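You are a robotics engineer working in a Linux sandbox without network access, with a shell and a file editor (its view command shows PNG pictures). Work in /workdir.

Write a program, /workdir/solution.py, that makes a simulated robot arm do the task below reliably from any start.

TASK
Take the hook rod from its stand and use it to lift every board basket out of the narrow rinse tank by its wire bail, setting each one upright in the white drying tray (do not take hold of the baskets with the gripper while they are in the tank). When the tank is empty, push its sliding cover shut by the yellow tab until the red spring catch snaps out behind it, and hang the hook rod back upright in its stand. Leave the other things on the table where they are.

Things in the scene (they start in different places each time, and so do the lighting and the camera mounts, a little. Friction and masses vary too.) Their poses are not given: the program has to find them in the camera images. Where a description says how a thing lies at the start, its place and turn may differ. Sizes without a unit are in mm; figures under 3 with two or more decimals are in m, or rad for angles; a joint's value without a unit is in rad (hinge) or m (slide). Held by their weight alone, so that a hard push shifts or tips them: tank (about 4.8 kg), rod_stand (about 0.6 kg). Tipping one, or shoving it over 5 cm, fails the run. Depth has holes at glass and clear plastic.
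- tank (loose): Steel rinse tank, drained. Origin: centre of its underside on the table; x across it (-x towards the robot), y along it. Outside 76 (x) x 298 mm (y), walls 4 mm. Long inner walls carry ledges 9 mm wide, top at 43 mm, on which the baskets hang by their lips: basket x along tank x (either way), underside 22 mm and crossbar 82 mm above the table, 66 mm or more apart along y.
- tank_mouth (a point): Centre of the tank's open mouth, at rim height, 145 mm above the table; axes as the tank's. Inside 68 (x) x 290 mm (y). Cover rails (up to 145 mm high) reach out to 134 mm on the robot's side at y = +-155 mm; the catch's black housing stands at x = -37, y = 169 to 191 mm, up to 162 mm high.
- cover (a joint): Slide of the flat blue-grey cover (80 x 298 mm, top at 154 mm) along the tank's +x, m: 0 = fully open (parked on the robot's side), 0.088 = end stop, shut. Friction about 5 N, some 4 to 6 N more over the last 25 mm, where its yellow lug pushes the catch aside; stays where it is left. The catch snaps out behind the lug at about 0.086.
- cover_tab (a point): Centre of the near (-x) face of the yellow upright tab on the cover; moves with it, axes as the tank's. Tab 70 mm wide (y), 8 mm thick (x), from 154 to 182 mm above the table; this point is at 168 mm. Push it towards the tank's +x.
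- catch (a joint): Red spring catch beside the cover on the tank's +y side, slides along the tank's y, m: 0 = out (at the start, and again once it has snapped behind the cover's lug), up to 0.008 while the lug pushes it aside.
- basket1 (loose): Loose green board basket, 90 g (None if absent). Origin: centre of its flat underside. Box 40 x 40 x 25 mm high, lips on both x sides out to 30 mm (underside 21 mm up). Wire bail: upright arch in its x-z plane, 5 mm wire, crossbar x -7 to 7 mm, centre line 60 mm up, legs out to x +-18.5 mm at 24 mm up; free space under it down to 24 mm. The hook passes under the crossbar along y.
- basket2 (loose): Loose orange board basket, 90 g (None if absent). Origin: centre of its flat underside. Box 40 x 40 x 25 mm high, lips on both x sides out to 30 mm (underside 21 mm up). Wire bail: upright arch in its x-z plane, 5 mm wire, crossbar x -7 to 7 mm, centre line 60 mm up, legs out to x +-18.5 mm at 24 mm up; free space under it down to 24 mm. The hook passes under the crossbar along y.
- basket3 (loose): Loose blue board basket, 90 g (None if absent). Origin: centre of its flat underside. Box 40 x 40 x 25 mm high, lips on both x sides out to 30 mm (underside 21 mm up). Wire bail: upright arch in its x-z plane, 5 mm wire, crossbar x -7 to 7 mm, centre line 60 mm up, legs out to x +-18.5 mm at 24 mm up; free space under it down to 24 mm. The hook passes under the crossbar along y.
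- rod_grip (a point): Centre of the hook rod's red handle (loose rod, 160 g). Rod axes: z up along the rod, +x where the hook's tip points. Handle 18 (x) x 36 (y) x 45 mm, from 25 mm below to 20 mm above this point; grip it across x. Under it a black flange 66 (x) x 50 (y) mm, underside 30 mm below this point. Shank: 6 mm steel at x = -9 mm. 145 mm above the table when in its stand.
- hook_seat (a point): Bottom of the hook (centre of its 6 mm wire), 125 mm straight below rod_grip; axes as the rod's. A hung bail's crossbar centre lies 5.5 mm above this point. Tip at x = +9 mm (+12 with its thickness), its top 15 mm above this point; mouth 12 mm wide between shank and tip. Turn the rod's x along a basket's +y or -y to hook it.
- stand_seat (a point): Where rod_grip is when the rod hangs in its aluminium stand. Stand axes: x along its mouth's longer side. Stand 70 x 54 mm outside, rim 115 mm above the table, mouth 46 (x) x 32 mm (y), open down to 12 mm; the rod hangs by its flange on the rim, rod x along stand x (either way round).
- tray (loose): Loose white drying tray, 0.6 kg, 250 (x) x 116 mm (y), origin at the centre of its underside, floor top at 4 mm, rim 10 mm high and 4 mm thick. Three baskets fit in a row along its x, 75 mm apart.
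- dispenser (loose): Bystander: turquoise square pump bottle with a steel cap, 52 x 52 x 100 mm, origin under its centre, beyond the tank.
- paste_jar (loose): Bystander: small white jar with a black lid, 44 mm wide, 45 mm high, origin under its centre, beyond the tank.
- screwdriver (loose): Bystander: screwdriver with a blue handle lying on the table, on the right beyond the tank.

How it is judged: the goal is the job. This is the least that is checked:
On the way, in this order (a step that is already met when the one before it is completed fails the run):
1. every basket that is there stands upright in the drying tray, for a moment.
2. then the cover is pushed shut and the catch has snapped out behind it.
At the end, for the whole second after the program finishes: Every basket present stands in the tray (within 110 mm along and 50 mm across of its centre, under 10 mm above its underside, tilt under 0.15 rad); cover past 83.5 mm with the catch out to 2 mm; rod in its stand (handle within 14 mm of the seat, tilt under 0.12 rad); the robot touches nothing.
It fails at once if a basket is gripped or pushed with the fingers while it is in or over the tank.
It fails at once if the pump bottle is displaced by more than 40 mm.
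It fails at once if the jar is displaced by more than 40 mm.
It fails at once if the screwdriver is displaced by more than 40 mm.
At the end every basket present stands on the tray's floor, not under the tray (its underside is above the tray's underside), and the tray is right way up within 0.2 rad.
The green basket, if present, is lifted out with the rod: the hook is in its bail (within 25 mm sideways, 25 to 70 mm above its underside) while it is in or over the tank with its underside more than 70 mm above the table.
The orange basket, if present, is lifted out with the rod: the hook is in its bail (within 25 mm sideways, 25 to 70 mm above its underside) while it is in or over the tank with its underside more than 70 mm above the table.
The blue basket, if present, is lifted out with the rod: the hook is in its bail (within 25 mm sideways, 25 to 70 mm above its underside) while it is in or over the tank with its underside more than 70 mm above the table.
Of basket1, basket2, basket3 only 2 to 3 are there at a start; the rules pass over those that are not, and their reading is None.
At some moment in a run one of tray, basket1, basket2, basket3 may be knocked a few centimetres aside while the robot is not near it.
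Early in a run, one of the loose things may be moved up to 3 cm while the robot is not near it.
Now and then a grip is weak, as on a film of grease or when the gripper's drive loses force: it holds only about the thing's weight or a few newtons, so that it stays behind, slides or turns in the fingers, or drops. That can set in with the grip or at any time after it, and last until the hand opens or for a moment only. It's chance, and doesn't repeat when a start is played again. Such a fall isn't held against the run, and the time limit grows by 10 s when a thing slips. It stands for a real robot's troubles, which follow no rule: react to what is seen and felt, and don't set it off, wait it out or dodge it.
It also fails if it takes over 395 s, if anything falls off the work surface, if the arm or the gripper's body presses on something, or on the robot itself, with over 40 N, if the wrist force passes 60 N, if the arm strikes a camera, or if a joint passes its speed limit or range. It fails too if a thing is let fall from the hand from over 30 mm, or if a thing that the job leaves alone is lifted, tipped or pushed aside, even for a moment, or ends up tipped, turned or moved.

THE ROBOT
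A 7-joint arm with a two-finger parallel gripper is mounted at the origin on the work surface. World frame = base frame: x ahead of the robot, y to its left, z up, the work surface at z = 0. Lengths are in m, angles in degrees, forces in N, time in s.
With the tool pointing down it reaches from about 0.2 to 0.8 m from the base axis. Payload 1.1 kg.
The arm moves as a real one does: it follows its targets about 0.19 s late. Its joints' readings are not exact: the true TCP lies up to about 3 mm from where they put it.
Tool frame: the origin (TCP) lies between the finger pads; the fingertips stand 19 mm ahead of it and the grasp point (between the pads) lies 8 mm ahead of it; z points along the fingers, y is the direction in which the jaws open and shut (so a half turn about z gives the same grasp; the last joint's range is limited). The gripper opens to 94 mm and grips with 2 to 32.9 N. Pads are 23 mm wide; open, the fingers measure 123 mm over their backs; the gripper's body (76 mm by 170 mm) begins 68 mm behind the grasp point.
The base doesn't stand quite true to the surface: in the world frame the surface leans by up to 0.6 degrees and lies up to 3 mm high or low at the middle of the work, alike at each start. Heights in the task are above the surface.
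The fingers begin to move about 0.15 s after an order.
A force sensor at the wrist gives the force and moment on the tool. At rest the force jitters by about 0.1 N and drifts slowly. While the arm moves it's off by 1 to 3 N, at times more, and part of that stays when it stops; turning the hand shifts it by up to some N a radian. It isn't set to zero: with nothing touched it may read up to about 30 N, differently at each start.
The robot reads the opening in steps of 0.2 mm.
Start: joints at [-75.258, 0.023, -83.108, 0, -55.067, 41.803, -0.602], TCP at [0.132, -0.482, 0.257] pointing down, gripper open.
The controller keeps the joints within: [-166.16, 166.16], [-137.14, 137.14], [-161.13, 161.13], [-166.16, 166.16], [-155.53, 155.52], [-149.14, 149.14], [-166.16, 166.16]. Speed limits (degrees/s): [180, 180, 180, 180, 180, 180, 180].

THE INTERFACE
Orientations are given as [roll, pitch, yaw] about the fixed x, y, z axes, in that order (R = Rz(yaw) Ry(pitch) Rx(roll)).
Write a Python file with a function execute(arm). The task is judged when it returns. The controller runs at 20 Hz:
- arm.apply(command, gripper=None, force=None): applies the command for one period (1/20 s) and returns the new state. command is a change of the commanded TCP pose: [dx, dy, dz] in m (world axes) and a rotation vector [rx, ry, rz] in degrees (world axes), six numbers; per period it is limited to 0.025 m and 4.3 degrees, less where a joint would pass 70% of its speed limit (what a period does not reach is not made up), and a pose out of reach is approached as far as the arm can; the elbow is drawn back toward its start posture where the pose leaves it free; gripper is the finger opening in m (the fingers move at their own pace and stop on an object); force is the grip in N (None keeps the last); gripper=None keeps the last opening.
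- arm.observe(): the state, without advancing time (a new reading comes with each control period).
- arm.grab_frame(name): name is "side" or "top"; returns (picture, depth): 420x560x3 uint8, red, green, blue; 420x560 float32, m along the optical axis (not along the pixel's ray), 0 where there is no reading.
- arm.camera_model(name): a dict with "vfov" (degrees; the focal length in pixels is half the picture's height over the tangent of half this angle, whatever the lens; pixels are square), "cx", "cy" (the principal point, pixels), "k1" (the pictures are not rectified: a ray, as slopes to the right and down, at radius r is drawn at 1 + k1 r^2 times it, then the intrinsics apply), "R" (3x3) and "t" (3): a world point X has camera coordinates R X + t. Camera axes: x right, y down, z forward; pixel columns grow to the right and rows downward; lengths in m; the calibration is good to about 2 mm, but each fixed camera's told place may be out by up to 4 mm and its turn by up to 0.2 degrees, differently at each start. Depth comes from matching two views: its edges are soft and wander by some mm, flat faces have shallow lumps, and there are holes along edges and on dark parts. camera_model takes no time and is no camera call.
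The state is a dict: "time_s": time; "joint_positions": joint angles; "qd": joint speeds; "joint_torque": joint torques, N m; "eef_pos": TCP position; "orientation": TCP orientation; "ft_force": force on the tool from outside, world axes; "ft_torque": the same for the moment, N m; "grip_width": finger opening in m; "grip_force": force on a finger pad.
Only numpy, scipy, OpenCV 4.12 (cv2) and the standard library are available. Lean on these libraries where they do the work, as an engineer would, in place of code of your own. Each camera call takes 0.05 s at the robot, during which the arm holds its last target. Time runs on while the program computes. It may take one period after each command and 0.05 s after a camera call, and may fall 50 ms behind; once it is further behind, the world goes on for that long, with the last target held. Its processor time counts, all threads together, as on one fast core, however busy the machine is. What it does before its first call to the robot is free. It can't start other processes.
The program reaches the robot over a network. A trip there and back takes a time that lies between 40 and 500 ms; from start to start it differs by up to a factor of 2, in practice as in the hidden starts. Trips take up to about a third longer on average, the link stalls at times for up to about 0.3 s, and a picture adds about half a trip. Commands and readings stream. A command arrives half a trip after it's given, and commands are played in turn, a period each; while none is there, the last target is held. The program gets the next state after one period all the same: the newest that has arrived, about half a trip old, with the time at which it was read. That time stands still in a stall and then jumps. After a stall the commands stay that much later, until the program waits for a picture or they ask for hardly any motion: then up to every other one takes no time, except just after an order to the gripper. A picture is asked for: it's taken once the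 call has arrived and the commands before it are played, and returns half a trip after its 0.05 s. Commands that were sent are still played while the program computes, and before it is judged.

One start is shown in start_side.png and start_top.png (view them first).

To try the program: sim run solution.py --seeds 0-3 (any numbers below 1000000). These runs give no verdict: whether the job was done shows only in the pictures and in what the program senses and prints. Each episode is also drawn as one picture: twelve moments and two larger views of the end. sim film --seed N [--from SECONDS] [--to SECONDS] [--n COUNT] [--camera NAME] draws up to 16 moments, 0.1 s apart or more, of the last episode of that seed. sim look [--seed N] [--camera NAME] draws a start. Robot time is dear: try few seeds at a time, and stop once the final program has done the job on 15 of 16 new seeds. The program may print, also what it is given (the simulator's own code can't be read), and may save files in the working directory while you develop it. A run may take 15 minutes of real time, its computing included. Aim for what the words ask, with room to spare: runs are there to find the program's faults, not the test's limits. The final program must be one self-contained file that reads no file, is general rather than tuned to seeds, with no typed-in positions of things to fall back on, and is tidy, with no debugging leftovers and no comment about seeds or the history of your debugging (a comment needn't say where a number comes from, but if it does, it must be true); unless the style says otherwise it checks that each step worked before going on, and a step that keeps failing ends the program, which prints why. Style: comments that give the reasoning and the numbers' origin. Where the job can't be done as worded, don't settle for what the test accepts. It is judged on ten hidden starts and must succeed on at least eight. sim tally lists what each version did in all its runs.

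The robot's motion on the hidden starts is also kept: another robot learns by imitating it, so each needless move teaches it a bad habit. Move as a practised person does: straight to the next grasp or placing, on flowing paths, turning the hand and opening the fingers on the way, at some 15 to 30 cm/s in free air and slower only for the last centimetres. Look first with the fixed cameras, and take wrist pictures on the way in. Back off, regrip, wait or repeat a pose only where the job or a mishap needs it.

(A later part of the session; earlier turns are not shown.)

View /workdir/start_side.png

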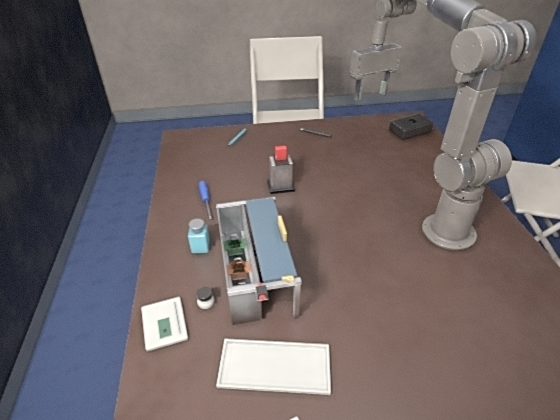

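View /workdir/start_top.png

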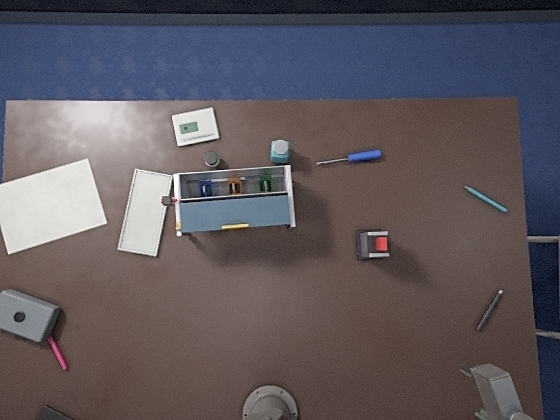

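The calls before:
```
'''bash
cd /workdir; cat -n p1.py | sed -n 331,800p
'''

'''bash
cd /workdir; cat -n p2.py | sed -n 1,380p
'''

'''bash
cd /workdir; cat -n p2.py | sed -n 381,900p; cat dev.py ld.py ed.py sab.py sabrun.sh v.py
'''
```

```text
   331	    There are other white things about, so what is scored is a step up in whiteness
   332	    along all four sides of a 250 x 116 mm rectangle lying low.
   333	    """
   334	    cell = 4 * MM
   335	    white = np.log(np.minimum(top.g, top.b) + 10)
   336	    low = 1 - cv2.dilate((top.height > 0.06).astype(np.float32), np.ones((5, 5)))
   337	    if near is None:
   338	        centre, span, reach, yaws = (0.5, 0), 0.65, 0.55, np.radians(np.arange(-90, 90, 6))
   339	    else:
   340	        centre, span, reach, yaws = near[:2], 0.26, 0.11, near[2] + np.radians(np.arange(-25, 26, 5))
   341	    xs = np.arange(-span, span, cell)
   342	    layers = top.sample(np.dstack([white, low]), place([*centre, 0], grid(xs, xs, 0.01)))
   343	    in_reach = np.hypot(xs[:, None], xs) < reach
   344	    found = []
   345	    for yaw in yaws:
   346	        turn = cv2.getRotationMatrix2D((span / cell, span / cell), -np.degrees(yaw), 1)
   347	        w, ok = cv2.split(cv2.warpAffine(layers, turn, layers.shape[:2]))
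   348	        ends, sides = [cv2.blur(np.clip(np.roll(w, -1, axis) - np.roll(w, 1, axis), -0.2, 0.2) * ok, size)
   349	                       for axis, size in ((0, (29, 1)), (1, (1, 61)))]
   350	        score = np.roll(ends, 31, 0) - np.roll(ends, -31, 0) + np.roll(sides, 14, 1) - np.roll(sides, -15, 1)
   351	        i, j = np.unravel_index(np.argmax(score * in_reach), score.shape)
   352	        found.append((score[i, j], *place([*centre, yaw], [xs[i], xs[j] + cell / 2, 0])[:2], yaw))
   353	    score, *guess = max(found)
   354	    pose, share = fit_outline([(top.cam, white)], TRAY_TOP, guess, 0.08)
   355	    return pose if score > 0.35 and share > 0.45 else None  # a whole outline scores 0.8
   356	
   357	
   358	def basket_in_tank(top, tank, name):
   359	    """Pose of the named basket on the tank's ledges, or None."""
   360	    xs = np.arange(-8, 29.0) * MM  # the near wall hides the rest
   361	    ys = np.arange(-128, 129.0) * MM  # a basket's middle stays 20 mm off the end walls
   362	    x, y = np.meshgrid(xs / MM, np.arange(-28, 29), indexing="ij")
   363	    rim = np.where(x > 16, abs(y) < 18, 0.6 * ((abs(y) > 11) & (abs(y) < 21)) + 0.3 * (abs(y) <= 11))
   364	    rim = (rim - rim.mean(1, keepdims=True)).astype(np.float32)
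   365	    colour = top.sample(top.colour(name), place(tank, grid(xs, np.arange(-156, 157.0) * MM, 0.047)))
   366	    contrast = cv2.matchTemplate(np.maximum(colour, 0), rim, cv2.TM_CCORR)[0] / (rim ** 2).sum()
   367	    if contrast.max() < 10:  # a basket gives 18 and more, reflections in the steel up to 5
   368	        return None
   369	    y = peak(contrast, ys)
   370	    # Across the tank: the far lip meets the dark inside 16 mm from the basket's middle.
   371	    profile = np.median(top.sample(top.value, place(tank, grid(xs, y + np.arange(-13, 14) * MM, 0.047))), 1)
   372	    offsets = xs[2:-2] - 0.016
   373	    possible = abs(offsets) < 0.0045
   374	    x = peak((profile[4:] - profile[:-4])[possible], offsets[possible])
   375	    return np.r_[place(tank, [x, y, 0])[:2], tank[2]]
   376	
   377	
   378	def loose_blob(view, empty, name, least, ceiling=0.12):
   379	    """Pixels of the named colour that were not so in the first picture, where the
   380	    bystanders and the floor already were."""
   381	    was = cv2.dilate((empty.colour(name) > 15).astype(np.uint8), np.ones((3, 3)))
   382	    fresh = (view.colour(name) > 15) & (was == 0) & ~(view.height > ceiling) & ~(view.height < -0.02)
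   383	    return largest_blob(cv2.morphologyEx(fresh.astype(np.uint8), cv2.MORPH_CLOSE, np.ones((5, 5))), least)
   384	
   385	
   386	def basket_outside(top, empty, name):
   387	    """(pose, is it upright) of the named basket on the table or tray, or None."""
   388	    blob = loose_blob(top, empty, name, 90)
   389	    if blob is None:
   390	        return None
   391	    (x, y), _, turn = cv2.minAreaRect(top.cam.on_level(blob, 0.018)[:, :2].astype(np.float32))
   392	    colour = np.maximum(top.colour(name), 0)
   393	    pose, share = max((fit_outline([(top.cam, colour)], BASKET + 0.004 * UP, [x, y, np.radians(turn + a)], 6)
   394	                       for a in (0, 90)), key=lambda fit: fit[1])
   395	    if top.hidden(place(pose, BASKET * 1.2)):
   396	        return None
   397	    # An upright basket shows its inside, which is darker than its lips or, in glare, greyer.
   398	    inside, lips = [place(pose, grid(xs * MM, np.arange(-10, 11, 2) * MM, 0.029))
   399	                    for xs in (np.arange(-12, 13, 2), np.r_[-27:-19:2, 21:28:2])]
   400	    hollow = min(np.median(top.sample(im, inside)) / (np.median(top.sample(im, lips)) + 1) for im in (top.value, colour))
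   401	    if share<.85 or hollow>.5: print('    outside',name,pose.round(4),round(share,2),round(hollow,2))
   402	    return pose, share > 0.5 and hollow < 0.7
   403	
   404	
   405	def resting(basket, tray):
   406	    """(rotation, underside's centre) of a basket outside the tank. It may be astride the
   407	    tray's rim: its underside is the plane, lowest at the middle, that clears all beneath it."""
   408	    span = np.arange(-20, 21, 2) * MM
   409	    under = grid(span, span, 1.0).reshape(-1, 3)
   410	    beyond = np.max(abs(local(tray, place(basket, under))) - [0.125, 0.058], 1)
   411	    ground = np.select([beyond > 0, beyond > -0.004], [0, 0.010], 0.004)
   412	    a, b, height = linprog([0, 0, 1], -under, -ground, bounds=[(-0.4, 0.4), (-0.4, 0.4), (0, None)]).x
   413	    lean = rot_z(basket[2]) @ Rotation.from_rotvec([np.arctan(b), -np.arctan(a), 0]).as_matrix()
   414	    return lean, np.r_[basket[:2] - 0.015 * lean[:2, 2], height]  # the outline fit found its middle
   415	
   416	
   417	def basket_on_hook(side, hook):
   418	    """Colour of the basket hanging under this point, or None."""
   419	    close = np.linalg.norm(side.points - (hook - 0.04 * UP), axis=2) < 0.06
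   420	    counts = [np.sum(close & (side.colour(name) > 20)) for name in COLOURS]
   421	    if 0<max(counts)<50: print('    on hook',counts)
   422	    return COLOURS[np.argmax(counts)] if max(counts) > 25 else None
   423	
   424	
   425	def rod_in_hand(side, empty, grip, axes, tilt_axis, tilts):
   426	    """Match the flange's lower outline and the wire to what has changed since the first
   427	    picture; bare steel is too like the table to be found in one picture alone.
   428	
   429	    grip and axes are where the rod should be. Returns rows of (score, slide along the
   430	    rod, shift to the camera's right, tilt) for each pose tried.
   431	    """
   432	    zoom, half, pad = 2, np.array([40, 48]), 28
   433	    corner = np.round(side.cam.project(grip - 0.075 * axes[:, 2])) - half
   434	    window = np.dstack(np.meshgrid(*[np.arange(2 * n) for n in half])) + corner
   435	    change = np.log((lookup(side.picture, window) + np.float32(25)) / (lookup(empty.picture, window) + np.float32(25)))
   436	    # Shadows come and go too: take off each row's level, over its whole length for the
   437	    # flange, over 11 pixels for the wire. Brightness then still counts less than hue.
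   438	    maps = []
   439	    for level in (np.median(change, 1, keepdims=True), ndimage.median_filter(change, (1, 11, 1))):
   440	        rest = change - level
   441	        seen = np.tanh(np.linalg.norm(rest - 0.5 * rest.mean(2, keepdims=True), axis=2) / 0.15)
   442	        maps.append(cv2.warpAffine(seen, np.float32([[zoom, 0, pad], [0, zoom, pad]]), tuple(2 * (zoom * half + pad)),
   443	                                   borderMode=cv2.BORDER_REPLICATE))
   444	
   445	    def pixels(points):
   446	        return (side.cam.project(points) - corner) * zoom
   447	
   448	    per_metre = (pixels(grip + np.array([-axes[:, 2], side.cam.R[0]]) * MM) - pixels(grip)) / MM
   449	    moves = np.dstack(np.meshgrid(*[np.arange(-pad, pad + 1)] * 2)) @ np.linalg.inv(per_metre)
   450	    possible = (moves[..., 0] > -0.008) & (abs(moves[..., 1]) < 0.012)  # pushed up 8 mm, the flange meets the fingers
   451	    fits = []
   452	    for tilt in np.radians(tilts):
   453	        turned = Rotation.from_rotvec(tilt * tilt_axis).as_matrix() @ axes
   454	        flange, wire = [np.int32(pixels(grip + part @ turned.T) * 8) for part in (FLANGE, WIRE)]
   455	        shapes = np.zeros((2, *(2 * zoom * half[::-1])), np.float32)
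   456	        cv2.fillConvexPoly(shapes[0], cv2.convexHull(flange), 1.0, shift=3)
   457	        cv2.polylines(shapes[1], [wire], False, 1.0, 2 * zoom, shift=3)
   458	        # The fingers stand in front of the flange's upper half, the flange in front of the wire's top.
   459	        first_rows = flange[:, 1].mean() / 8, flange[:, 1].max() / 8 + zoom
   460	        score = 0
   461	        for seen, shape, first in zip(maps, shapes, first_rows):
   462	            outline = shape - cv2.GaussianBlur(shape, None, 2 * zoom)
   463	            outline[:int(first)] = 0
   464	            outline -= abs(outline) * outline.sum() / abs(outline).sum()
   465	            score += cv2.matchTemplate(seen, outline, cv2.TM_CCORR)[possible] / abs(outline).sum()
   466	        fits.append(np.c_[score, moves[possible], np.full(len(score), tilt)])
   467	    return np.vstack(fits)
```

```text
     1	
     2	
     3	# ---------------------------------------------------------------- the arm
     4	
     5	PERIOD = 0.05
     6	FAST, CARRY, NEAR, FINE = 0.27, 0.2, 0.08, 0.05  # m/s
     7	TURN_RATE = 1.2  # rad/s, under the controller's 4.3 degrees a period
     8	FULL_GRIP = 32.9
     9	
    10	
    11	class Hand:
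    12	    """Streams smooth paths, given in the table frame, and watches the grip."""
    13	
    14	    def __init__(self, arm, lean, origin):
    15	        self.arm, self.lean, self.origin = arm, lean, origin
    16	        self.state = arm.observe()
    17	        self.resync()
    18	        self.holding = False
    19	        self.weakened = False  # the pad force has fallen since this flag was cleared
    20	        self.was_firm = True
    21	
    22	    def rotation(self):
    23	        return self.lean.inv() * Rotation.from_euler("xyz", self.state["orientation"], degrees=True)
    24	
    25	    def pose(self):
    26	        R = self.rotation().as_matrix()
    27	        return np.r_[self.lean.inv().apply(self.state["eef_pos"] - self.origin),
    28	                     np.arctan2(R[0, 1], -R[1, 1]) % (2 * np.pi), np.arctan2(R[2, 0], -R[2, 2])]
    29	
    30	    def resync(self):
    31	        """Commands are changes of pose: count them from where the arm rests."""
    32	        self.target, self.turn = self.pose(), self.rotation()
    33	
    34	    def force(self):
    35	        return np.array(self.state["ft_force"])
    36	
    37	    def firm(self):
    38	        return self.state["grip_force"] > 0.6 * FULL_GRIP
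    39	
    40	    def feel(self, state):
    41	        self.state = state
    42	        if self.holding:
    43	            if state["grip_width"] < 0.012:  # the handle is 18 mm at its thinnest
    44	                self.holding = False
    45	                raise Dropped
    46	            self.weakened |= self.was_firm and not self.firm()
    47	            self.was_firm = self.firm()
    48	
    49	    def step(self, pose, gripper=None, force=None):
    50	        turn = hand_rotation(pose)
    51	        command = np.r_[self.lean.apply(pose[:3] - self.target[:3]),
    52	                        self.lean.apply((turn * self.turn.inv()).as_rotvec(degrees=True))]
    53	        self.target, self.turn = np.array(pose), turn
    54	        self.feel(self.arm.apply(command, gripper, force))
    55	
    56	    def path(self, legs):
    57	        """One pose per period along (pose, speed) legs.
    58	
    59	        A 0.45 s smoothing window makes starts and stops gentle and rounds each corner
    60	        by about a twentieth of a second's travel, so slow corners stay sharp.
    61	        """
    62	        poses, times = [self.target], [0.0]
    63	        for pose, speed in legs:
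    64	            way = pose - poses[-1]
    65	            times.append(times[-1] + max(np.linalg.norm(way[:3]) / speed, np.linalg.norm(way[3:]) / TURN_RATE, 1e-3))
    66	            poses.append(pose)
    67	        clock = np.arange(-7, times[-1] / PERIOD + 9) * PERIOD
    68	        window = np.hanning(11)[1:-1] / 5
    69	        return np.transpose([np.convolve(np.interp(clock, times, c), window, "valid") for c in np.transpose(poses)])
    70	
    71	    def move(self, legs, gripper=None, stop=None):
    72	        """Follow the legs; False if stop() ended the move early."""
    73	        for pose in self.path(legs):
    74	            self.step(pose, gripper)
    75	            gripper = None
    76	            if stop is not None and stop():
    77	                return False
    78	        return True
    79	
    80	    def wait(self, seconds, gripper=None, force=None, until=None):
    81	        for _ in range(round(seconds / PERIOD)):
    82	            self.step(self.target, gripper, force)
    83	            gripper = force = None
    84	            if until is not None and until():
    85	                break
    86	
    87	    def grip(self):
    88	        """Close the fingers; True if they have met something."""
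    89	        self.wait(0.1)  # with the fingers' own delay, this lets the lagging arm arrive
    90	        self.wait(2.5, 0.0, FULL_GRIP, lambda: self.state["grip_force"] > 2 or self.state["grip_width"] < 0.01)
    91	        self.wait(0.1)
    92	        self.holding = self.state["grip_width"] > 0.012
    93	        self.weakened, self.was_firm = False, True
    94	        return self.holding
    95	
    96	    def release(self, opening):
    97	        self.holding = False
    98	        self.wait(0.1)
    99	        self.wait(2.5, opening, until=lambda: self.state["grip_width"] > opening - 0.02)
   100	
   101	
   102	# ---------------------------------------------------------------- the job
   103	
   104	GRIP_ABOVE = 0.002  # TCP above rod_grip: the fingertips stay 8 mm off the flange
   105	ROD_REACH = 0.125 + GRIP_ABOVE  # TCP to hook seat
   106	CLEAR = 0.205  # anything carried passes the tallest thing, the 182 mm tab, at this height
   107	HANGING = 0.0545  # hook seat above a hung basket's underside
   108	THREAD = 0.035  # the same while threading: midway between box (28 mm) and crossbar (42.5 mm)
   109	BEFORE = 0.025  # seat short of the crossbar while the hook goes down: 10 mm to spare
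   110	BEYOND = 0.004  # seat past the crossbar when the shank touches it
   111	OPENING = 0.05  # clears the handle by 16 mm a side
   112	BEARING = 25  # N; adds half the tank's weight
   113	TRIES = 4
   114	AROUND_COVER = grid(np.arange(-70, 151, 20) * MM, np.arange(-190, 191, 20) * MM, 0.15)
   115	AROUND_BASKET = grid(np.arange(-50, 51, 10) * MM, np.arange(-50, 51, 10) * MM, 0.03)
   116	
   117	
   118	class Job:
   119	    def __init__(self, arm):
   120	        self.arm = arm
   121	        self.cams = [Camera(arm.camera_model(name)) for name in ("top", "side")]
   122	        frames = [arm.grab_frame(name) for name in ("top", "side")]
   123	        lean, origin, self.cover = align_cameras(self.cams, frames)
   124	        self.hand = Hand(arm, lean, origin)
   125	        self.top, self.side = self.empty_top, self.empty_side = [View(c, *f) for c, f in zip(self.cams, frames)]
   126	        self.tank = find_tank(self.top, self.cover)
   127	        self.knob = find_knob(self.side, self.tank)
   128	        self.tray = find_tray(self.top)
   129	        self.stand = self.grasp = None
   130	        self.shut = self.pushed = self.tank_slides = False
   131	        self.clear_view = True  # the last pictures were taken with the arm out of the way
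   132	        self.baskets = {}  # colour: (where it is, pose)
   133	        for name in COLOURS:
   134	            pose = basket_in_tank(self.top, self.tank, name)
   135	            if pose is not None:
   136	                self.baskets[name] = ("tank", pose)
   137	        if self.tray is None or self.knob is None or not self.baskets:
   138	            raise Failed("the tray, the catch or the baskets are not to be seen")
   139	        self.twist = 0.0  # from the jaw axis to the hook's tip
   140	        self.slide = self.shift = self.tilt = 0.0  # of the rod in the fingers
   141	        self.loose = False  # the grip is not to be trusted until the rod has been re-seated
   142	        self.tries = {}
   143	
   144	    def attempt(self, what, most=TRIES):
   145	        self.tries[what] = self.tries.get(what, 0) + 1
   146	        if self.tries[what] > most:
   147	            raise Failed(f"could not {what} in {most} tries")
   148	        print(f"{self.hand.state['time_s']:5.1f} s: {what}")
   149	
   150	    def named(self, *places):
   151	        return [name for name, (where, _) in self.baskets.items() if where in places]
   152	
   153	    # ---- looking
   154	
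   155	    def look(self, top=True):
   156	        """The top camera goes first: the arm settles meanwhile, and only the side
   157	        camera has to see the rod."""
   158	        if top:
   159	            self.top = View(self.cams[0], *self.arm.grab_frame("top"))
   160	        self.side = View(self.cams[1], *self.arm.grab_frame("side"))
   161	        self.hand.feel(self.arm.observe())
   162	
   163	    def survey(self):
   164	        """Bring the poses up to date; what the arm hides keeps its last pose."""
   165	        if not self.pushed and not self.top.hidden(place(self.cover, AROUND_COVER)):
   166	            near = spot_cover([self.top])
   167	            cover = find_cover(self.top, self.cover if near is None else near)
   168	            if cover is not None and np.linalg.norm(cover - self.cover) > 0.003:
   169	                self.cover, self.tank = cover, find_tank(self.top, cover)
   170	                self.knob = find_knob(self.side, self.tank)
   171	        tray = find_tray(self.top, self.tray)
   172	        if tray is not None:
   173	            self.tray = tray
   174	        seat = self.hand.pose()[:3] + self.hand_to_seat(self.hand.target)
   175	        hung = basket_on_hook(self.side, seat) if self.hand.holding else None
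   176	        for name, (where, pose) in self.baskets.items():
   177	            if name == hung:
   178	                where = "hook"
   179	            elif not self.shut and (seen := basket_in_tank(self.top, self.tank, name)) is not None:
   180	                where, pose = "tank", seen
   181	            elif (seen := basket_outside(self.top, self.empty_top, name)) is not None:
   182	                pose, upright = seen
   183	                # Within the rim's inner faces, give or take the fit's 3 mm and 0.1 rad.
   184	                inside = any(np.all(abs(local(self.tray, place(pose + [0, 0, a], BASKET_BOX))) < [0.124, 0.057])
   185	                             for a in (-0.1, 0, 0.1))
   186	                where = "toppled" if not upright else "tray" if inside else "table"
   187	            elif where != "tank" or not self.top.hidden(place(pose, AROUND_BASKET)):
   188	                where = "unseen"
   189	            self.baskets[name] = (where, pose)
   190	        print('   ',f3(self.tank),tray is not None,f3(self.tray),{n:(w,f3(p).tolist()) for n,(w,p) in self.baskets.items()})
   191	
   192	    def stand_back(self):
   193	        """Draw the arm in towards its base, where it hides nothing, and look."""
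   194	        hand = self.hand
   195	        xy = 0.28 * hand.target[:2] / np.linalg.norm(hand.target[:2])
   196	        goal = hand_at(xy, 0.33, easy_yaw(hand.target[3], xy), -self.tilt if hand.holding else 0)
   197	        hand.move(self.route(goal, ROD_REACH + HANGING if hand.holding else 0.03))
   198	        self.take_stock()
   199	        self.clear_view = True
   200	
   201	    def beside_tray(self, pose):
   202	        """The nearest pose along y from which the arm does not hide the tray. The wrist,
   203	        0.3 m above the TCP, is seen to reach 0.14 m to the right of it and 0.08 m to the left."""
   204	        eye = self.top.cam.eye
   205	        edges = place(self.tray, TRAY_TOP)[:, 1] - eye[1]
   206	        scale = 1 - (pose[2] + 0.3) / eye[2]
   207	        left, right = eye[1] + (edges.max() + 0.02) * scale + 0.14, eye[1] + (edges.min() - 0.02) * scale - 0.08
   208	        y = max(pose[1], left) if self.tray[1] < self.tank[1] else min(pose[1], right)
   209	        return np.r_[pose[0], y, pose[2:]]
   210	
   211	    def rod_axes(self, pose, twist):
   212	        """The rod's axes with the hand at this pose, before any tilt in the fingers."""
   213	        return hand_rotation(pose).as_matrix() @ np.diag([1, -1, -1]) @ rot_z(twist - np.pi / 2)
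   214	
   215	    def hand_to_seat(self, pose):
   216	        hand = hand_rotation(pose)
   217	        return hand.apply([self.shift, 0, GRIP_ABOVE]) + (0.125 + self.slide) * hand.apply(
   218	            [np.sin(self.tilt), 0, np.cos(self.tilt)])
   219	
   220	    def rod_fits(self, twist, tilts):
   221	        pose = self.hand.pose()
   222	        R = hand_rotation(pose).as_matrix()
   223	        upright = self.rod_axes(pose + [0, 0, 0, 0, self.tilt], twist)
   224	        return rod_in_hand(self.side, self.empty_side, pose[:3] + GRIP_ABOVE * R[:, 2], upright, R[:, 1], tilts)
   225	
   226	    def check_rod(self):
   227	        """Has the rod slid or turned in the fingers? Unmoved, the match wanders by 5 mm."""
   228	        # Shift along the pads and tilt show only when the camera looks along the jaws.
   229	        along_pads = self.side.cam.R[0, :2] @ rot_z(self.hand.target[3])[:2, 0]
   230	        edge_on = abs(along_pads) > 0.8
   231	        fits = self.rod_fits(self.twist, range(-24, 25, 3) if edge_on else [0])
   232	        best, usual = [f[np.argmax(f[:, 0])] for f in (fits, fits[(fits[:, 1] < 0.006) & (fits[:, 3] == 0)])]
   233	        moved = best[0] > max(usual[0] + 0.06, 0.2)
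   234	        _, slide, shift, tilt = best if moved else usual
   235	        if moved:
   236	            self.slide, self.tilt = slide, self.tilt + tilt
   237	        if edge_on:
   238	            self.shift = (shift - np.clip(shift, -MM, MM)) * along_pads  # the first mm is noise
   239	        self.loose |= moved or not self.hand.firm()
   240	        self.hand.weakened = False
   241	        print('    rod',(best*[1,1e3,1e3,57.3]).round(2),(usual*[1,1e3,1e3,57.3]).round(2),moved)
   242	
   243	    def take_stock(self):
   244	        self.look()
   245	        self.clear_view = False
   246	        if self.hand.holding:
   247	            self.check_rod()
   248	        self.survey()
   249	
   250	    # ---- moving the rod
   251	
   252	    def hook_at(self, xy, z, yaw, ahead=0.0):
   253	        """Hand pose that holds the rod upright with its seat at xy, z, then moved ahead
   254	        the way its tip points."""
   255	        pose = hand_at(xy[:2] + ahead * jaw_axis(yaw + self.twist), z, yaw, -self.tilt)
   256	        pose[:3] -= self.hand_to_seat(pose)
   257	        return pose
   258	
   259	    def route(self, goal, below, speed=FAST, start=None):
   260	        """Legs to the goal that keep the load, which ends this far below the TCP, over
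   261	        everything on the way: a string pulled taut over the obstacles. Where start or goal
   262	        lies among them, the path leaves or arrives vertically."""
   263	        start = self.hand.target if start is None else start
   264	        share = np.linspace(0, 1, 41)
   265	        poses = start + share[:, None] * (goal - start)
   266	        x, y = local(self.tank, poses).T
   267	        tab = local(self.tank, self.cover)[0] - 0.036
   268	        room = 0.06  # a basket's half diagonal, and what the smoothing takes off corners
   269	        tops = np.select([(abs(x - tab) < room) & (abs(y) < 0.035 + room),
   270	                          (abs(x + 0.048) < 0.086 + room) & (abs(y - 0.015) < 0.18 + room),
   271	                          np.linalg.norm(poses[:, :2] - self.grasp[:2], axis=1) < 0.035 + room],
   272	                         [0.182, 0.162, 0.115], 0.067)  # tab, tank with its catch, stand; else a bail
   273	        heights = np.maximum(poses[:, 2], tops + 0.025 + below)
   274	        corners = [0]
   275	        while corners[-1] < 40:
   276	            i = corners[-1]
   277	            slopes = (heights[i + 1:] - heights[i]) / (share[i + 1:] - share[i])
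   278	            corners.append(40 - int(np.argmax(slopes[::-1] > slopes.max() - 1e-6)))
   279	        poses[:, 2] = heights
   280	        return [(poses[0], min(speed, CARRY))] + [(pose, speed) for pose in poses[corners[1:]]] + [(goal, CARRY)]
   281	
   282	    def rise(self, z):
   283	        """The leg that takes the hand straight up to z, unless it is higher already."""
   284	        pose = self.hand.target.copy()
   285	        pose[2] = max(pose[2], z)
   286	        return [(pose, CARRY)]
   287	
   288	    def unless_weakened(self, height):
   289	        """A stop for a descent to be broken off if the grip has weakened, unless the
   290	        TCP has been below this height: then it is safer to finish the stroke."""
   291	        lowest = [np.inf]
   292	
   293	        def stop():
   294	            lowest[0] = min(lowest[0], self.hand.target[2])
   295	            return self.hand.weakened and lowest[0] > height
   296	        return stop
   297	
   298	    def fetch_rod(self, rod):
   299	        self.attempt("take the rod", 8)
   300	        hand = self.hand
   301	        yaw = easy_yaw(rod[2] + np.pi / 2, rod)
   302	        if np.linalg.norm(hand.target[:2] - rod[:2]) > 0.05:
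   303	            hand.move(self.rise(0.25) + [(hand_at(rod, 0.27, yaw), FAST), (hand_at(rod, 0.24, yaw), CARRY)], OPENING)
   304	            self.look(top=False)  # the stand may have been moved on the way here
   305	            again = find_hanging_rod([self.side])
   306	            if again is not None and np.linalg.norm(again[:2] - rod[:2]) > 0.008:
   307	                return self.stand_back()
   308	        self.grasp = hand_at(rod, SEAT + GRIP_ABOVE, yaw)
   309	        hand.move([(hand_at(rod, hand.target[2], yaw), CARRY), (hand_at(rod, 0.175, yaw), CARRY), (self.grasp, NEAR)], OPENING)
   310	        self.slide = self.shift = self.tilt = 0.0
   311	        self.loose = False
   312	
   313	        # The hook's direction is hidden in the stand. On the way to the tank the hand
   314	        # turns 60 degrees from the side camera's line of sight to show it in profile.
   315	        spot = place(self.tank, [-0.14, 0.22 * np.sign(local(self.tank, rod)[1]), 0])
   316	        lift = [(hand_at(rod, 0.16, yaw), FINE), (hand_at(rod, 0.29, yaw), CARRY), (self.profile_pose(spot, yaw), FAST)]
   317	        while not (hand.grip() and (hand.move(lift, stop=lambda: hand.weakened and hand.target[2] < 0.26))):
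   318	            print('weak at grip',hand.state['time_s'],hand.state['grip_force'])
   319	            if not hand.holding:
   320	                raise Dropped
   321	            self.attempt("take the rod", 8)
   322	            self.seat_rod([], self.grasp)
   323	        self.look()
   324	        if not self.read_facing(0.04):  # against the plain blue cover the wire shows best
   325	            hand.move([(self.profile_pose(place(self.tank, [-0.085, 0.08, 0]), hand.target[3]), FAST)])
   326	            self.look(top=False)
   327	            self.read_facing(0)
   328	        self.check_rod()
   329	        self.survey()
   330	        if abs(wrap(yaw - self.tank[2], np.pi)) > np.pi / 4:
   331	            # Gripped a quarter turn from how it is used, the cameras' error does not
   332	            # drop out, and only a look along the jaws shows how far.
   333	            hand.move([(hand_at(spot, hand.target[2], np.pi + self.tank[2]), FAST)])
   334	            self.take_stock()
   335	
   336	    def profile_pose(self, xy, yaw):
   337	        sight = self.side.cam.eye[:2] - xy[:2]
   338	        edge_on = easy_yaw(np.arctan2(sight[1], sight[0]) + np.pi / 2, xy)
   339	        off = yaw - edge_on
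   340	        return hand_at(xy, CLEAR + ROD_REACH, edge_on + np.copysign(np.clip(abs(off), np.pi / 3, np.pi / 2), off))
   341	
   342	    def read_facing(self, margin):
   343	        """Decide which way the tip points; False if it was a close call."""
   344	        along, against = [self.rod_fits(twist, [0])[:, 0].max() for twist in (0, np.pi)]
   345	        self.twist = 0 if along > against else np.pi
   346	        print('    facing',round(along,3),round(against,3))
   347	        return abs(along - against) > margin
   348	
   349	    def seat_rod(self, approach, seated):
   350	        """Lower the rod onto the stand's rim and let go. The last stretch is made with a
   351	        light grip, so that a flange arriving early slides the handle up the pads."""
   352	        hand = self.hand
   353	        hand.move(approach)
   354	        hand.holding = False
   355	        hand.wait(PERIOD, force=10)
   356	        hand.move([(seated + [0, 0, 0.015, 0, 0], 0.15), (seated, FINE)] if hand.target[2] > seated[2] + 0.015 else [(seated, FINE)])
   357	        hand.release(OPENING)
   358	
   359	    def hang_rod(self, xy, yaw):
   360	        over = self.route(self.hook_at(xy, 0.135, yaw), ROD_REACH + self.slide) + [(self.hook_at(xy, 0.10, yaw), NEAR)]
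   361	        self.seat_rod(over, self.hook_at(xy, SEAT - 0.125 + 0.002, yaw))
   362	        self.hand.move([(hand_at(xy, 0.25, yaw), CARRY)])
   363	        self.take_stock()
   364	
   365	    def threading(self, name):
   366	        """Hand poses for hooking the named basket: where the hook comes in from above, where
   367	        it is down before the bail, where it points straight at it, and where it is under it."""
   368	        where, pose = self.baskets[name]
   369	        yaw = easy_yaw(pose[2], pose)
   370	        tip = np.r_[jaw_axis(yaw + self.twist), 0]
   371	        if where != "tank":  # here there is room to allow for a less certain pose
   372	            lean, underside = resting(pose, self.tray)
   373	            ahead = lean[:, 1] * np.sign(lean[:, 1] @ tip)
   374	            middle = underside + THREAD * lean[:, 2] + (0.025 * lean[:, 2] @ tip) * ahead
   375	            before, under = [self.hook_at(p, p[2], yaw) for p in middle + np.outer([-BEFORE - 0.012, BEYOND + 0.006], ahead)]
   376	            return before + [0, 0, 0.06, 0, 0], before, before, under
   377	
   378	        # Near an end wall the hook goes down turned, its tip on the bail's middle line and its
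   379	        # shank, 18 mm from the tip, on the side away from the cover; it straightens down there.
   380	        low = 0.022 + THREAD
```

```text
   381	        room = 0.145 + (pose[:2] - self.tank[:2]) @ tip[:2]
   382	        shank = min(BEFORE + 0.009, room - 0.008)
   383	        turn = np.arccos(np.clip((shank - 0.013) / 0.018, 0, 1))
   384	        tip_at = pose[:2] - (shank - 0.018 * np.cos(turn)) * tip[:2]
   385	        before = self.hook_at(tip_at, low, yaw + turn * np.sign(tip @ rot_z(self.tank[2])[:, 1]), -0.009)
   386	        entry = before + np.r_[max(shank + 0.02 - room, 0) * tip[:2], 0.07, 0, 0]  # 17 mm clear of the rim
   387	        return entry, before, self.hook_at(pose, low, yaw, 0.009 - shank), self.hook_at(pose, low, yaw, BEYOND)
   388	
   389	    def lift_basket(self, name):
   390	        self.attempt(f"hook the {name} basket", 5)
   391	        entry, before, aimed, under = self.threading(name)
   392	        above, hooked = before + [0, 0, 0.04, 0, 0], under + [0, 0, 0.035, 0, 0]
   393	        slot, yaw = self.free_slot(name)
   394	        legs = self.route(entry, ROD_REACH) + [(above, 0.15), (before, NEAR), (aimed, FINE), (under, FINE), (hooked, FINE)]
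   395	        legs += self.route(self.hook_at(slot, 0.21, yaw), ROD_REACH + HANGING, CARRY, hooked)
   396	        if not self.hand.move(legs, stop=self.unless_weakened(above[2])):
   397	            self.hand.move(self.rise(CLEAR + ROD_REACH))
   398	        self.take_stock()
   399	        if self.baskets[name][0] == "tank" and self.tries[f"hook the {name} basket"] % 2 == 0:
   400	            self.loose = True  # two misses: the rod is not where it is thought to be
   401	
   402	    def free_slot(self, name):
   403	        """Where in the tray the named basket goes: (xy, hand yaw).
   404	
   405	        The end places are filled first, 80 mm out, which leaves room between them even
   406	        if a basket is knocked; the lips need 60 mm.
   407	        """
   408	        tray = np.r_[self.tray[:2], wrap(self.tray[2], np.pi)]
   409	        others = np.array([local(tray, self.baskets[n][1]) for n in self.named("tray", "table", "unseen") if n != name]).reshape(-1, 2)
   410	        row = [0.08, -0.08, 0.0] if len(self.baskets) > 2 else [0.045, -0.045]
   411	        spots = grid(np.arange(-90, 91, 5) * MM, np.arange(-24, 25, 4) * MM, 0).reshape(-1, 3)
   412	        gap = np.max(abs(spots[:, None, :2] - others) - [0.06, 0.05], 2).min(1, initial=0.012)
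   413	        detour = np.min([np.linalg.norm(spots - [x, 0, 0], axis=1) + 0.001 * i for i, x in enumerate(row)], 0)
   414	        return place(tray, spots[np.argmax(gap - 0.1 * detour)]), np.pi + tray[2]
   415	
   416	    def set_down(self, name):
   417	        self.attempt(f"set the {name} basket down")
   418	        slot, yaw = self.free_slot(name)
   419	        low = 0.004 + THREAD
   420	        free = self.hook_at(slot, low + 0.025, yaw, -BEFORE - 0.005)
   421	        if self.named("tank", "table") or self.loose or self.shut:  # stop beside the tank, where the arm leaves it in view
   422	            x, y = local(self.tank, slot)
   423	            onward = self.hook_at(place(self.tank, [0.75 * x, np.sign(y) * min(abs(y), 0.26), 0]), 0.19, np.pi + self.tank[2])
   424	        else:
   425	            onward = self.beside_tray(self.at_tab(-0.02, CLEAR))
   426	        legs = [(self.hook_at(slot, self.hand.target[2] - ROD_REACH - self.slide, yaw), CARRY),
   427	                (self.hook_at(slot, low + 0.045, yaw), CARRY),
   428	                (self.hook_at(slot, low, yaw), 0.06),
   429	                (self.hook_at(slot, low, yaw, -BEFORE - 0.005), 0.06),
   430	                (free, NEAR)] + self.route(onward, ROD_REACH, start=free)
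   431	        if self.hand.move(legs, stop=self.unless_weakened(legs[1][0][2])):
   432	            self.baskets[name] = ("unseen", np.r_[slot[:2], yaw])
   433	        else:
   434	            self.hand.move(self.rise(CLEAR + ROD_REACH))
   435	        self.take_stock()
   436	
   437	    def at_tab(self, travel, hook_height=0.168 - 0.0975):
   438	        """Hand pose with the flange's end on the middle of the tab, the cover this far
   439	        on from where it is. The jaws lie along the push, so the pads' faces take it."""
   440	        xy = place(self.tank, [local(self.tank, self.cover)[0] + travel - 0.040 - 0.033, 0, 0])
   441	        side = np.sign(local(self.tank, self.grasp)[1])
   442	        return self.hook_at(xy, hook_height, np.pi + self.tank[2] + side * np.pi / 2)
   443	
   444	    def shut_cover(self):
   445	        """Push the cover to its stop, counting the way from where the tab is felt."""
   446	        self.attempt("shut the cover")
   447	        hand = self.hand
   448	        self.pushed = True
   449	        way = -local(self.tank, self.cover)[0]
   450	        along = rot_z(self.tank[2])[:, 0]
   451	        tab = self.at_tab(0)[:3]
   452	        legs = self.route(self.at_tab(-0.02), ROD_REACH) + [
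   453	            (self.at_tab(max(way - 0.03, 0)), FINE),
   454	            (self.at_tab(way + 0.003), 0.02)]  # pushed fast against the catch, the tank slides
   455	        unloaded, met, applied = [hand.force() @ along], None, 0.0
   456	        for pose in hand.path(legs):
   457	            applied += np.clip((met or 0) - applied, -0.3 * MM, 0.3 * MM)
   458	            hand.step(pose + np.r_[applied * along, 0, 0])
   459	            off = hand.pose()[:3] - tab
   460	            if off @ along < -0.01 or off[2] > 0.02:
   461	                unloaded.append(hand.force() @ along)
   462	            elif met is None and hand.force() @ along < np.median(unloaded[-10:]) - 2.5:  # half the cover's friction
   463	                met = np.clip(off @ along - 0.0015, -0.008, 0.008)  # readings are 2.5 mm apart
   464	        hand.wait(0.4)  # under load the arm is slow over the last millimetres
   465	        print('    met',met)
   466	        hand.move([(self.at_tab(way - 0.02), NEAR), (self.at_tab(way - 0.02, 0.16), CARRY)])
   467	        self.look()
   468	        self.check_cover()
   469	
   470	    def press_cover_home(self):
   471	        """On a slippery table the tank gives way before the catch does. So weigh it down:
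   472	        the flange bears on the tab's top while the shank pushes its face. The rod leans
   473	        0.1 rad to keep the hook off the tank's wall."""
   474	        self.attempt("press the cover home", 2)
   475	        hand = self.hand
   476	        cover = local(self.tank, self.cover)[0]
   477	        along = np.r_[rot_z(self.tank[2])[:, 0], 0, 0]
   478	        pose = hand_at(place(self.tank, [cover - 0.040, 0, 0]), 0.183, np.pi + self.tank[2], 0.1 - self.tilt)
   479	        pose[:3] -= hand_rotation(pose).apply([self.shift - 0.003, 0, GRIP_ABOVE + 0.030 + self.slide])
   480	        lifted = np.array([0, 0, 1, 0, 0])
   481	        clear = pose - 0.035 * along + 0.025 * lifted
   482	        hand.move([(np.r_[hand.target[:2] - 0.01 * along[:2], clear[2:]], CARRY), (clear, NEAR),
   483	                   (pose - 0.015 * along + 0.01 * lifted, FINE), (pose + 0.004 * lifted, FINE)])
   484	        hand.wait(0.6)
   485	        unloaded, travelled, goal = hand.force()[2], 0.0, 0.003 - cover
   486	        pose, bearing, settled = hand.target.copy(), False, 0
   487	        for _ in range(round(12 / PERIOD)):
   488	            lacking = BEARING - (hand.force()[2] - unloaded)
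   489	            pose[2] -= np.clip(lacking * 0.15 * MM, -4 * MM, 3 * MM) * PERIOD
   490	            bearing |= lacking < 8
   491	            travelled = min(travelled + bearing * 0.01 * PERIOD, goal)
   492	            hand.step(pose + travelled * along)
   493	            settled += travelled == goal
   494	            if settled * PERIOD > 0.6:
   495	                break
   496	        hand.move([(hand.target + 0.012 * lifted, FINE), (hand.target - 0.035 * along + 0.02 * lifted, NEAR), (hand.target - 0.035 * along + 0.075 * lifted, CARRY)])
   497	        self.look()
   498	        self.check_cover()
   499	
   500	    def check_cover(self):
   501	        """Shut means the cover is home and the catch out again: in the last 8 mm before
   502	        that, the lug would still hold the catch and its knob some 6 mm aside."""
   503	        cover = find_cover(self.side, self.tank)
   504	        if cover is None and (near := spot_cover([self.side, self.top])) is not None:
   505	            cover = find_cover(self.side, near)
   506	        knob = find_knob(self.side, self.tank)
   507	        if cover is None or knob is None:
   508	            raise Failed("the cover or its catch is not to be seen")
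   509	        slid, aside = knob - self.knob
   510	        self.tank[:2] = place(self.tank, [slid, 0, 0])[:2]
   511	        self.cover = np.r_[place(self.tank, [local(self.tank, cover)[0], 0, 0])[:2], self.tank[2]]
   512	        short = -local(self.tank, cover)[0]
   513	        self.shut = (short < 0.001 and aside < 0.006) or (short < 0.004 and aside < 0.003)  # glints move the knob 3 mm
   514	        self.tank_slides |= slid > 0.003
   515	        print('    cover', local(self.tank, cover) * 1e3, slid * 1e3, aside * 1e3)
   516	
   517	    def locate_stand(self):
   518	        for view in (self.top, self.side):
   519	            stand = find_stand(view, self.grasp)
   520	            if stand is not None:
   521	                return stand
   522	        return None
   523	
   524	    def next_step(self):
   525	        """Do what is needed next; False once nothing is."""
   526	        hand = self.hand
   527	        waiting = self.named("tank") or self.named("table")
   528	        unseen = not self.named("tank", "hook") and self.named("unseen")
   529	        if not hand.holding:
   530	            rod = find_hanging_rod([self.top, self.side])
   531	            if rod is None:
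   532	                rod = find_hanging_rod([self.side])
   533	            done = self.shut and len(self.named("tray")) == len(self.baskets)
   534	            if rod is not None and done:
   535	                print('    rod in stand',local(self.stand,rod)*1e3)
   536	                return False
   537	            if not self.clear_view and (rod is None or unseen or self.top.hidden(place(rod, HANDLE + SEAT * UP))):
   538	                self.stand_back()
   539	            elif rod is None:
   540	                raise Failed("the rod is lost")
   541	            elif unseen or self.named("toppled"):
   542	                raise Failed("a basket is lost")
   543	            else:
   544	                self.fetch_rod(rod)
   545	        elif self.named("hook"):
   546	            self.set_down(self.named("hook")[0])
   547	        elif self.loose:
   548	            self.attempt("re-seat the rod")
   549	            self.hang_rod(self.grasp, self.grasp[3])
   550	        elif unseen and not self.clear_view:
   551	            self.stand_back()
   552	        elif waiting:
   553	            self.lift_basket(min(waiting, key=lambda n: np.linalg.norm(self.baskets[n][1][:2] - hand.target[:2])))
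   554	        elif unseen or self.named("toppled"):
   555	            raise Failed("a basket is lost")
   556	        elif not self.shut:
   557	            self.press_cover_home() if self.tank_slides else self.shut_cover()
   558	        elif (stand := self.locate_stand()) is not None:
   559	            self.attempt("hang the rod")
   560	            self.stand = stand
   561	            self.hang_rod(stand, easy_yaw(stand[2] + np.pi / 2, stand) if abs(wrap(hand.target[3] - stand[2], np.pi)) < 0.8 else hand.target[3] + wrap(stand[2] + np.pi / 2 - hand.target[3], np.pi))
   562	        elif not self.clear_view:
   563	            self.stand_back()
   564	        else:
   565	            raise Failed("the stand is not to be seen")
   566	        return True
   567	
   568	
   569	def execute(arm):
   570	    try:
   571	        job = Job(arm)
   572	        while job.next_step():
   573	            pass
   574	        print("Done: baskets in the tray, cover latched, rod in its stand.")
   575	    except Failed as why:
   576	        print(f"Stopped: {why}.")

f3=lambda p:np.round([p[0]*1e3,p[1]*1e3,np.degrees(p[2])],1)
np.set_printoptions(suppress=True,linewidth=200)
_execute=execute
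class Rec:
    def __init__(s,arm): s.arm=arm; s.log=[]; s.shots=[]; s.firm=False; s.f=33
    def camera_model(s,n): return s.arm.camera_model(n)
    def observe(s): return s.arm.observe()
    def grab_frame(s,n):
        f=s.arm.grab_frame(n); st=s.arm.observe()
        s.shots.append((n,f,st['time_s'],st, JOB[0].hand.target.copy() if hasattr(JOB[0],'hand') else None))
        if not hasattr(s,'fh'): s.fh=open('/workdir/data/i%d.pkl'%int(abs(s.arm.camera_model('top')['t'][0])*1e6),'wb')
        if INCREMENTAL:
            import pickle; pickle.dump((s.shots[-1],[(c.R,c.t,c.depth_scale) for c in JOB[0].cams],getattr(JOB[0],'tank',None),{n:s.arm.camera_model(n) for n in ('top','side')}),s.fh); s.fh.flush()
        return f
    def apply(s,c,g=None,f=None):
        if f is not None: s.f=f
        if 'SABOTAGE' in globals(): g,f=SABOTAGE(s,JOB[0],g,f)
        st=s.arm.apply(c,g,f); h=JOB[0].hand
        s.log.append((h.target.copy(),h.pose(),st))
        firm=st['grip_force']>20
        if s.firm and not firm and h.holding: print('!! WEAK',round(st['time_s'],2),round(st['grip_force'],1),h.pose().round(3))
        if firm and not s.firm: print('!! firm',round(st['time_s'],2))
        s.firm=firm
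        return st
JOB=[None]; INCREMENTAL=False
_init=Job.__init__
def _i(s,arm): JOB[0]=s; _init(s,arm)
Job.__init__=_i
def execute(arm):
    import pickle
    r=Rec(arm)
    try: _execute(r)
    except Dropped:
        print('!! DROPPED',JOB[0].hand.state['time_s'],JOB[0].hand.pose().round(3)); h=JOB[0].hand
        h.move([(hand_at(h.target,.35,np.pi),.2),(hand_at([.25,-.15],.35,np.pi),.25)],.05); JOB[0].look()
    finally:
        m={n:arm.camera_model(n) for n in ('top','side')}; J=JOB[0]
        k=int(abs(m['top']['t'][0])*1e6); print('saved',k)
        pickle.dump(dict(models=m,log=r.log,shots=r.shots,cams={n:(c.R,c.t,c.depth_scale) for n,c in zip(m,J.cams)},tank=J.tank),open('/workdir/data/s%d.pkl'%k,'wb'))
import pickle
exec(open('p1.py').read()); exec(open('p2.py').read())
np.set_printoptions(suppress=True,linewidth=200)
f3=lambda p:None if p is None else np.round([p[0]*1e3,p[1]*1e3,np.degrees(p[2])],1)
def ld(k):
    D=pickle.load(open('data/s%s.pkl'%k,'rb'))
    cams={n:Camera(m) for n,m in D['models'].items()}
    for n,c in cams.items(): c.R,c.t,c.depth_scale=D['cams'][n]
    return D,cams
class Ed:
    def __init__(s,f): s.f=f; s.s=open(f).read()
    def rep(s,a,b,new):
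        i=s.s.index(a); j=len(s.s) if b is None else s.s.index(b,i); s.s=s.s[:i]+new+s.s[j:]
    def sub(s,a,new):
        assert s.s.count(a)==1,(a,s.s.count(a)); s.s=s.s.replace(a,new)
    def save(s): open(s.f,'w').write(s.s)
PH=[None,0,0]
_att=Job.attempt
def att(s,what,most=TRIES):
    _att(s,what,most); PH[0]=what; PH[1]+=1; PH[2]=s.hand.state['time_s']
Job.attempt=att
FIRED=[None]
def SABOTAGE(r,J,g,f):
    if not hasattr(J,'hand'): return g,f
    t=J.hand.state['time_s']
    if FIRED[0] is None and J.hand.holding and WHEN(J,PH[0],PH[1],t-PH[2]):
        FIRED[0]=t; print('!! sabotage',t); return g,SAB_FORCE
    if FIRED[0] is not None and FIRED[0]>0 and t>FIRED[0]+SAB_TIME:
        FIRED[0]=-1; return g,(32.9 if J.hand.holding else f)
    if FIRED[0] is not None and FIRED[0]>0 and g is not None and g>0: FIRED[0]=-1
    return g,f
SAB_FORCE=2;SAB_TIME=99
# seed, condition, extra
cat p1.py p2.py dev.py sab.py > sab_$1.py; echo "WHEN=lambda J,what,n,t: $2" >> sab_$1.py; echo "$3" >> sab_$1.py
sim run sab_$1.py --seeds $1 | cut -c1-220 > out_$1.txt
import numpy as np, cv2, pickle, glob
def load(i):
    return pickle.load(open(glob.glob('data/c%d_*'%i)[0],'rb'))
if __name__=='__main__':
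  for n in ('top','side'):
    ims=[[f for f in load(i)['frames'] if f[0]==n][0][1] for i in range(6)]
    cv2.imwrite('pics/all_%s.png'%n,np.vstack([np.hstack(ims[:3]),np.hstack(ims[3:])])[...,::-1])
def rays(m):
    f=210/np.tan(np.radians(m['vfov'])/2)
    u,v=np.meshgrid(np.arange(560.),np.arange(420.))
    xd=(u-m['cx'])/f; yd=(v-m['cy'])/f
    x,y=xd.copy(),yd.copy()
    for _ in range(8):
        s=1+m['k1']*(x*x+y*y); x=xd/s; y=yd/s
    return np.dstack([x,y,np.ones_like(x)])
def cloud(m,d):
    return (rays(m)*d[...,None]-m['t'])@m['R']
def zoom(im,u,v,w,h,s,interp=cv2.INTER_CUBIC):
    return cv2.resize(im[v-h//2:v+h//2,u-w//2:u+w//2],None,fx=s,fy=s,interpolation=interp)
def zcol(P,d,lo=-.01,hi=.19):
    c=cv2.applyColorMap(np.clip((P[...,2]-lo)/(hi-lo)*255,0,255).astype(np.uint8),cv2.COLORMAP_TURBO); c[d==0]=0; return c
```

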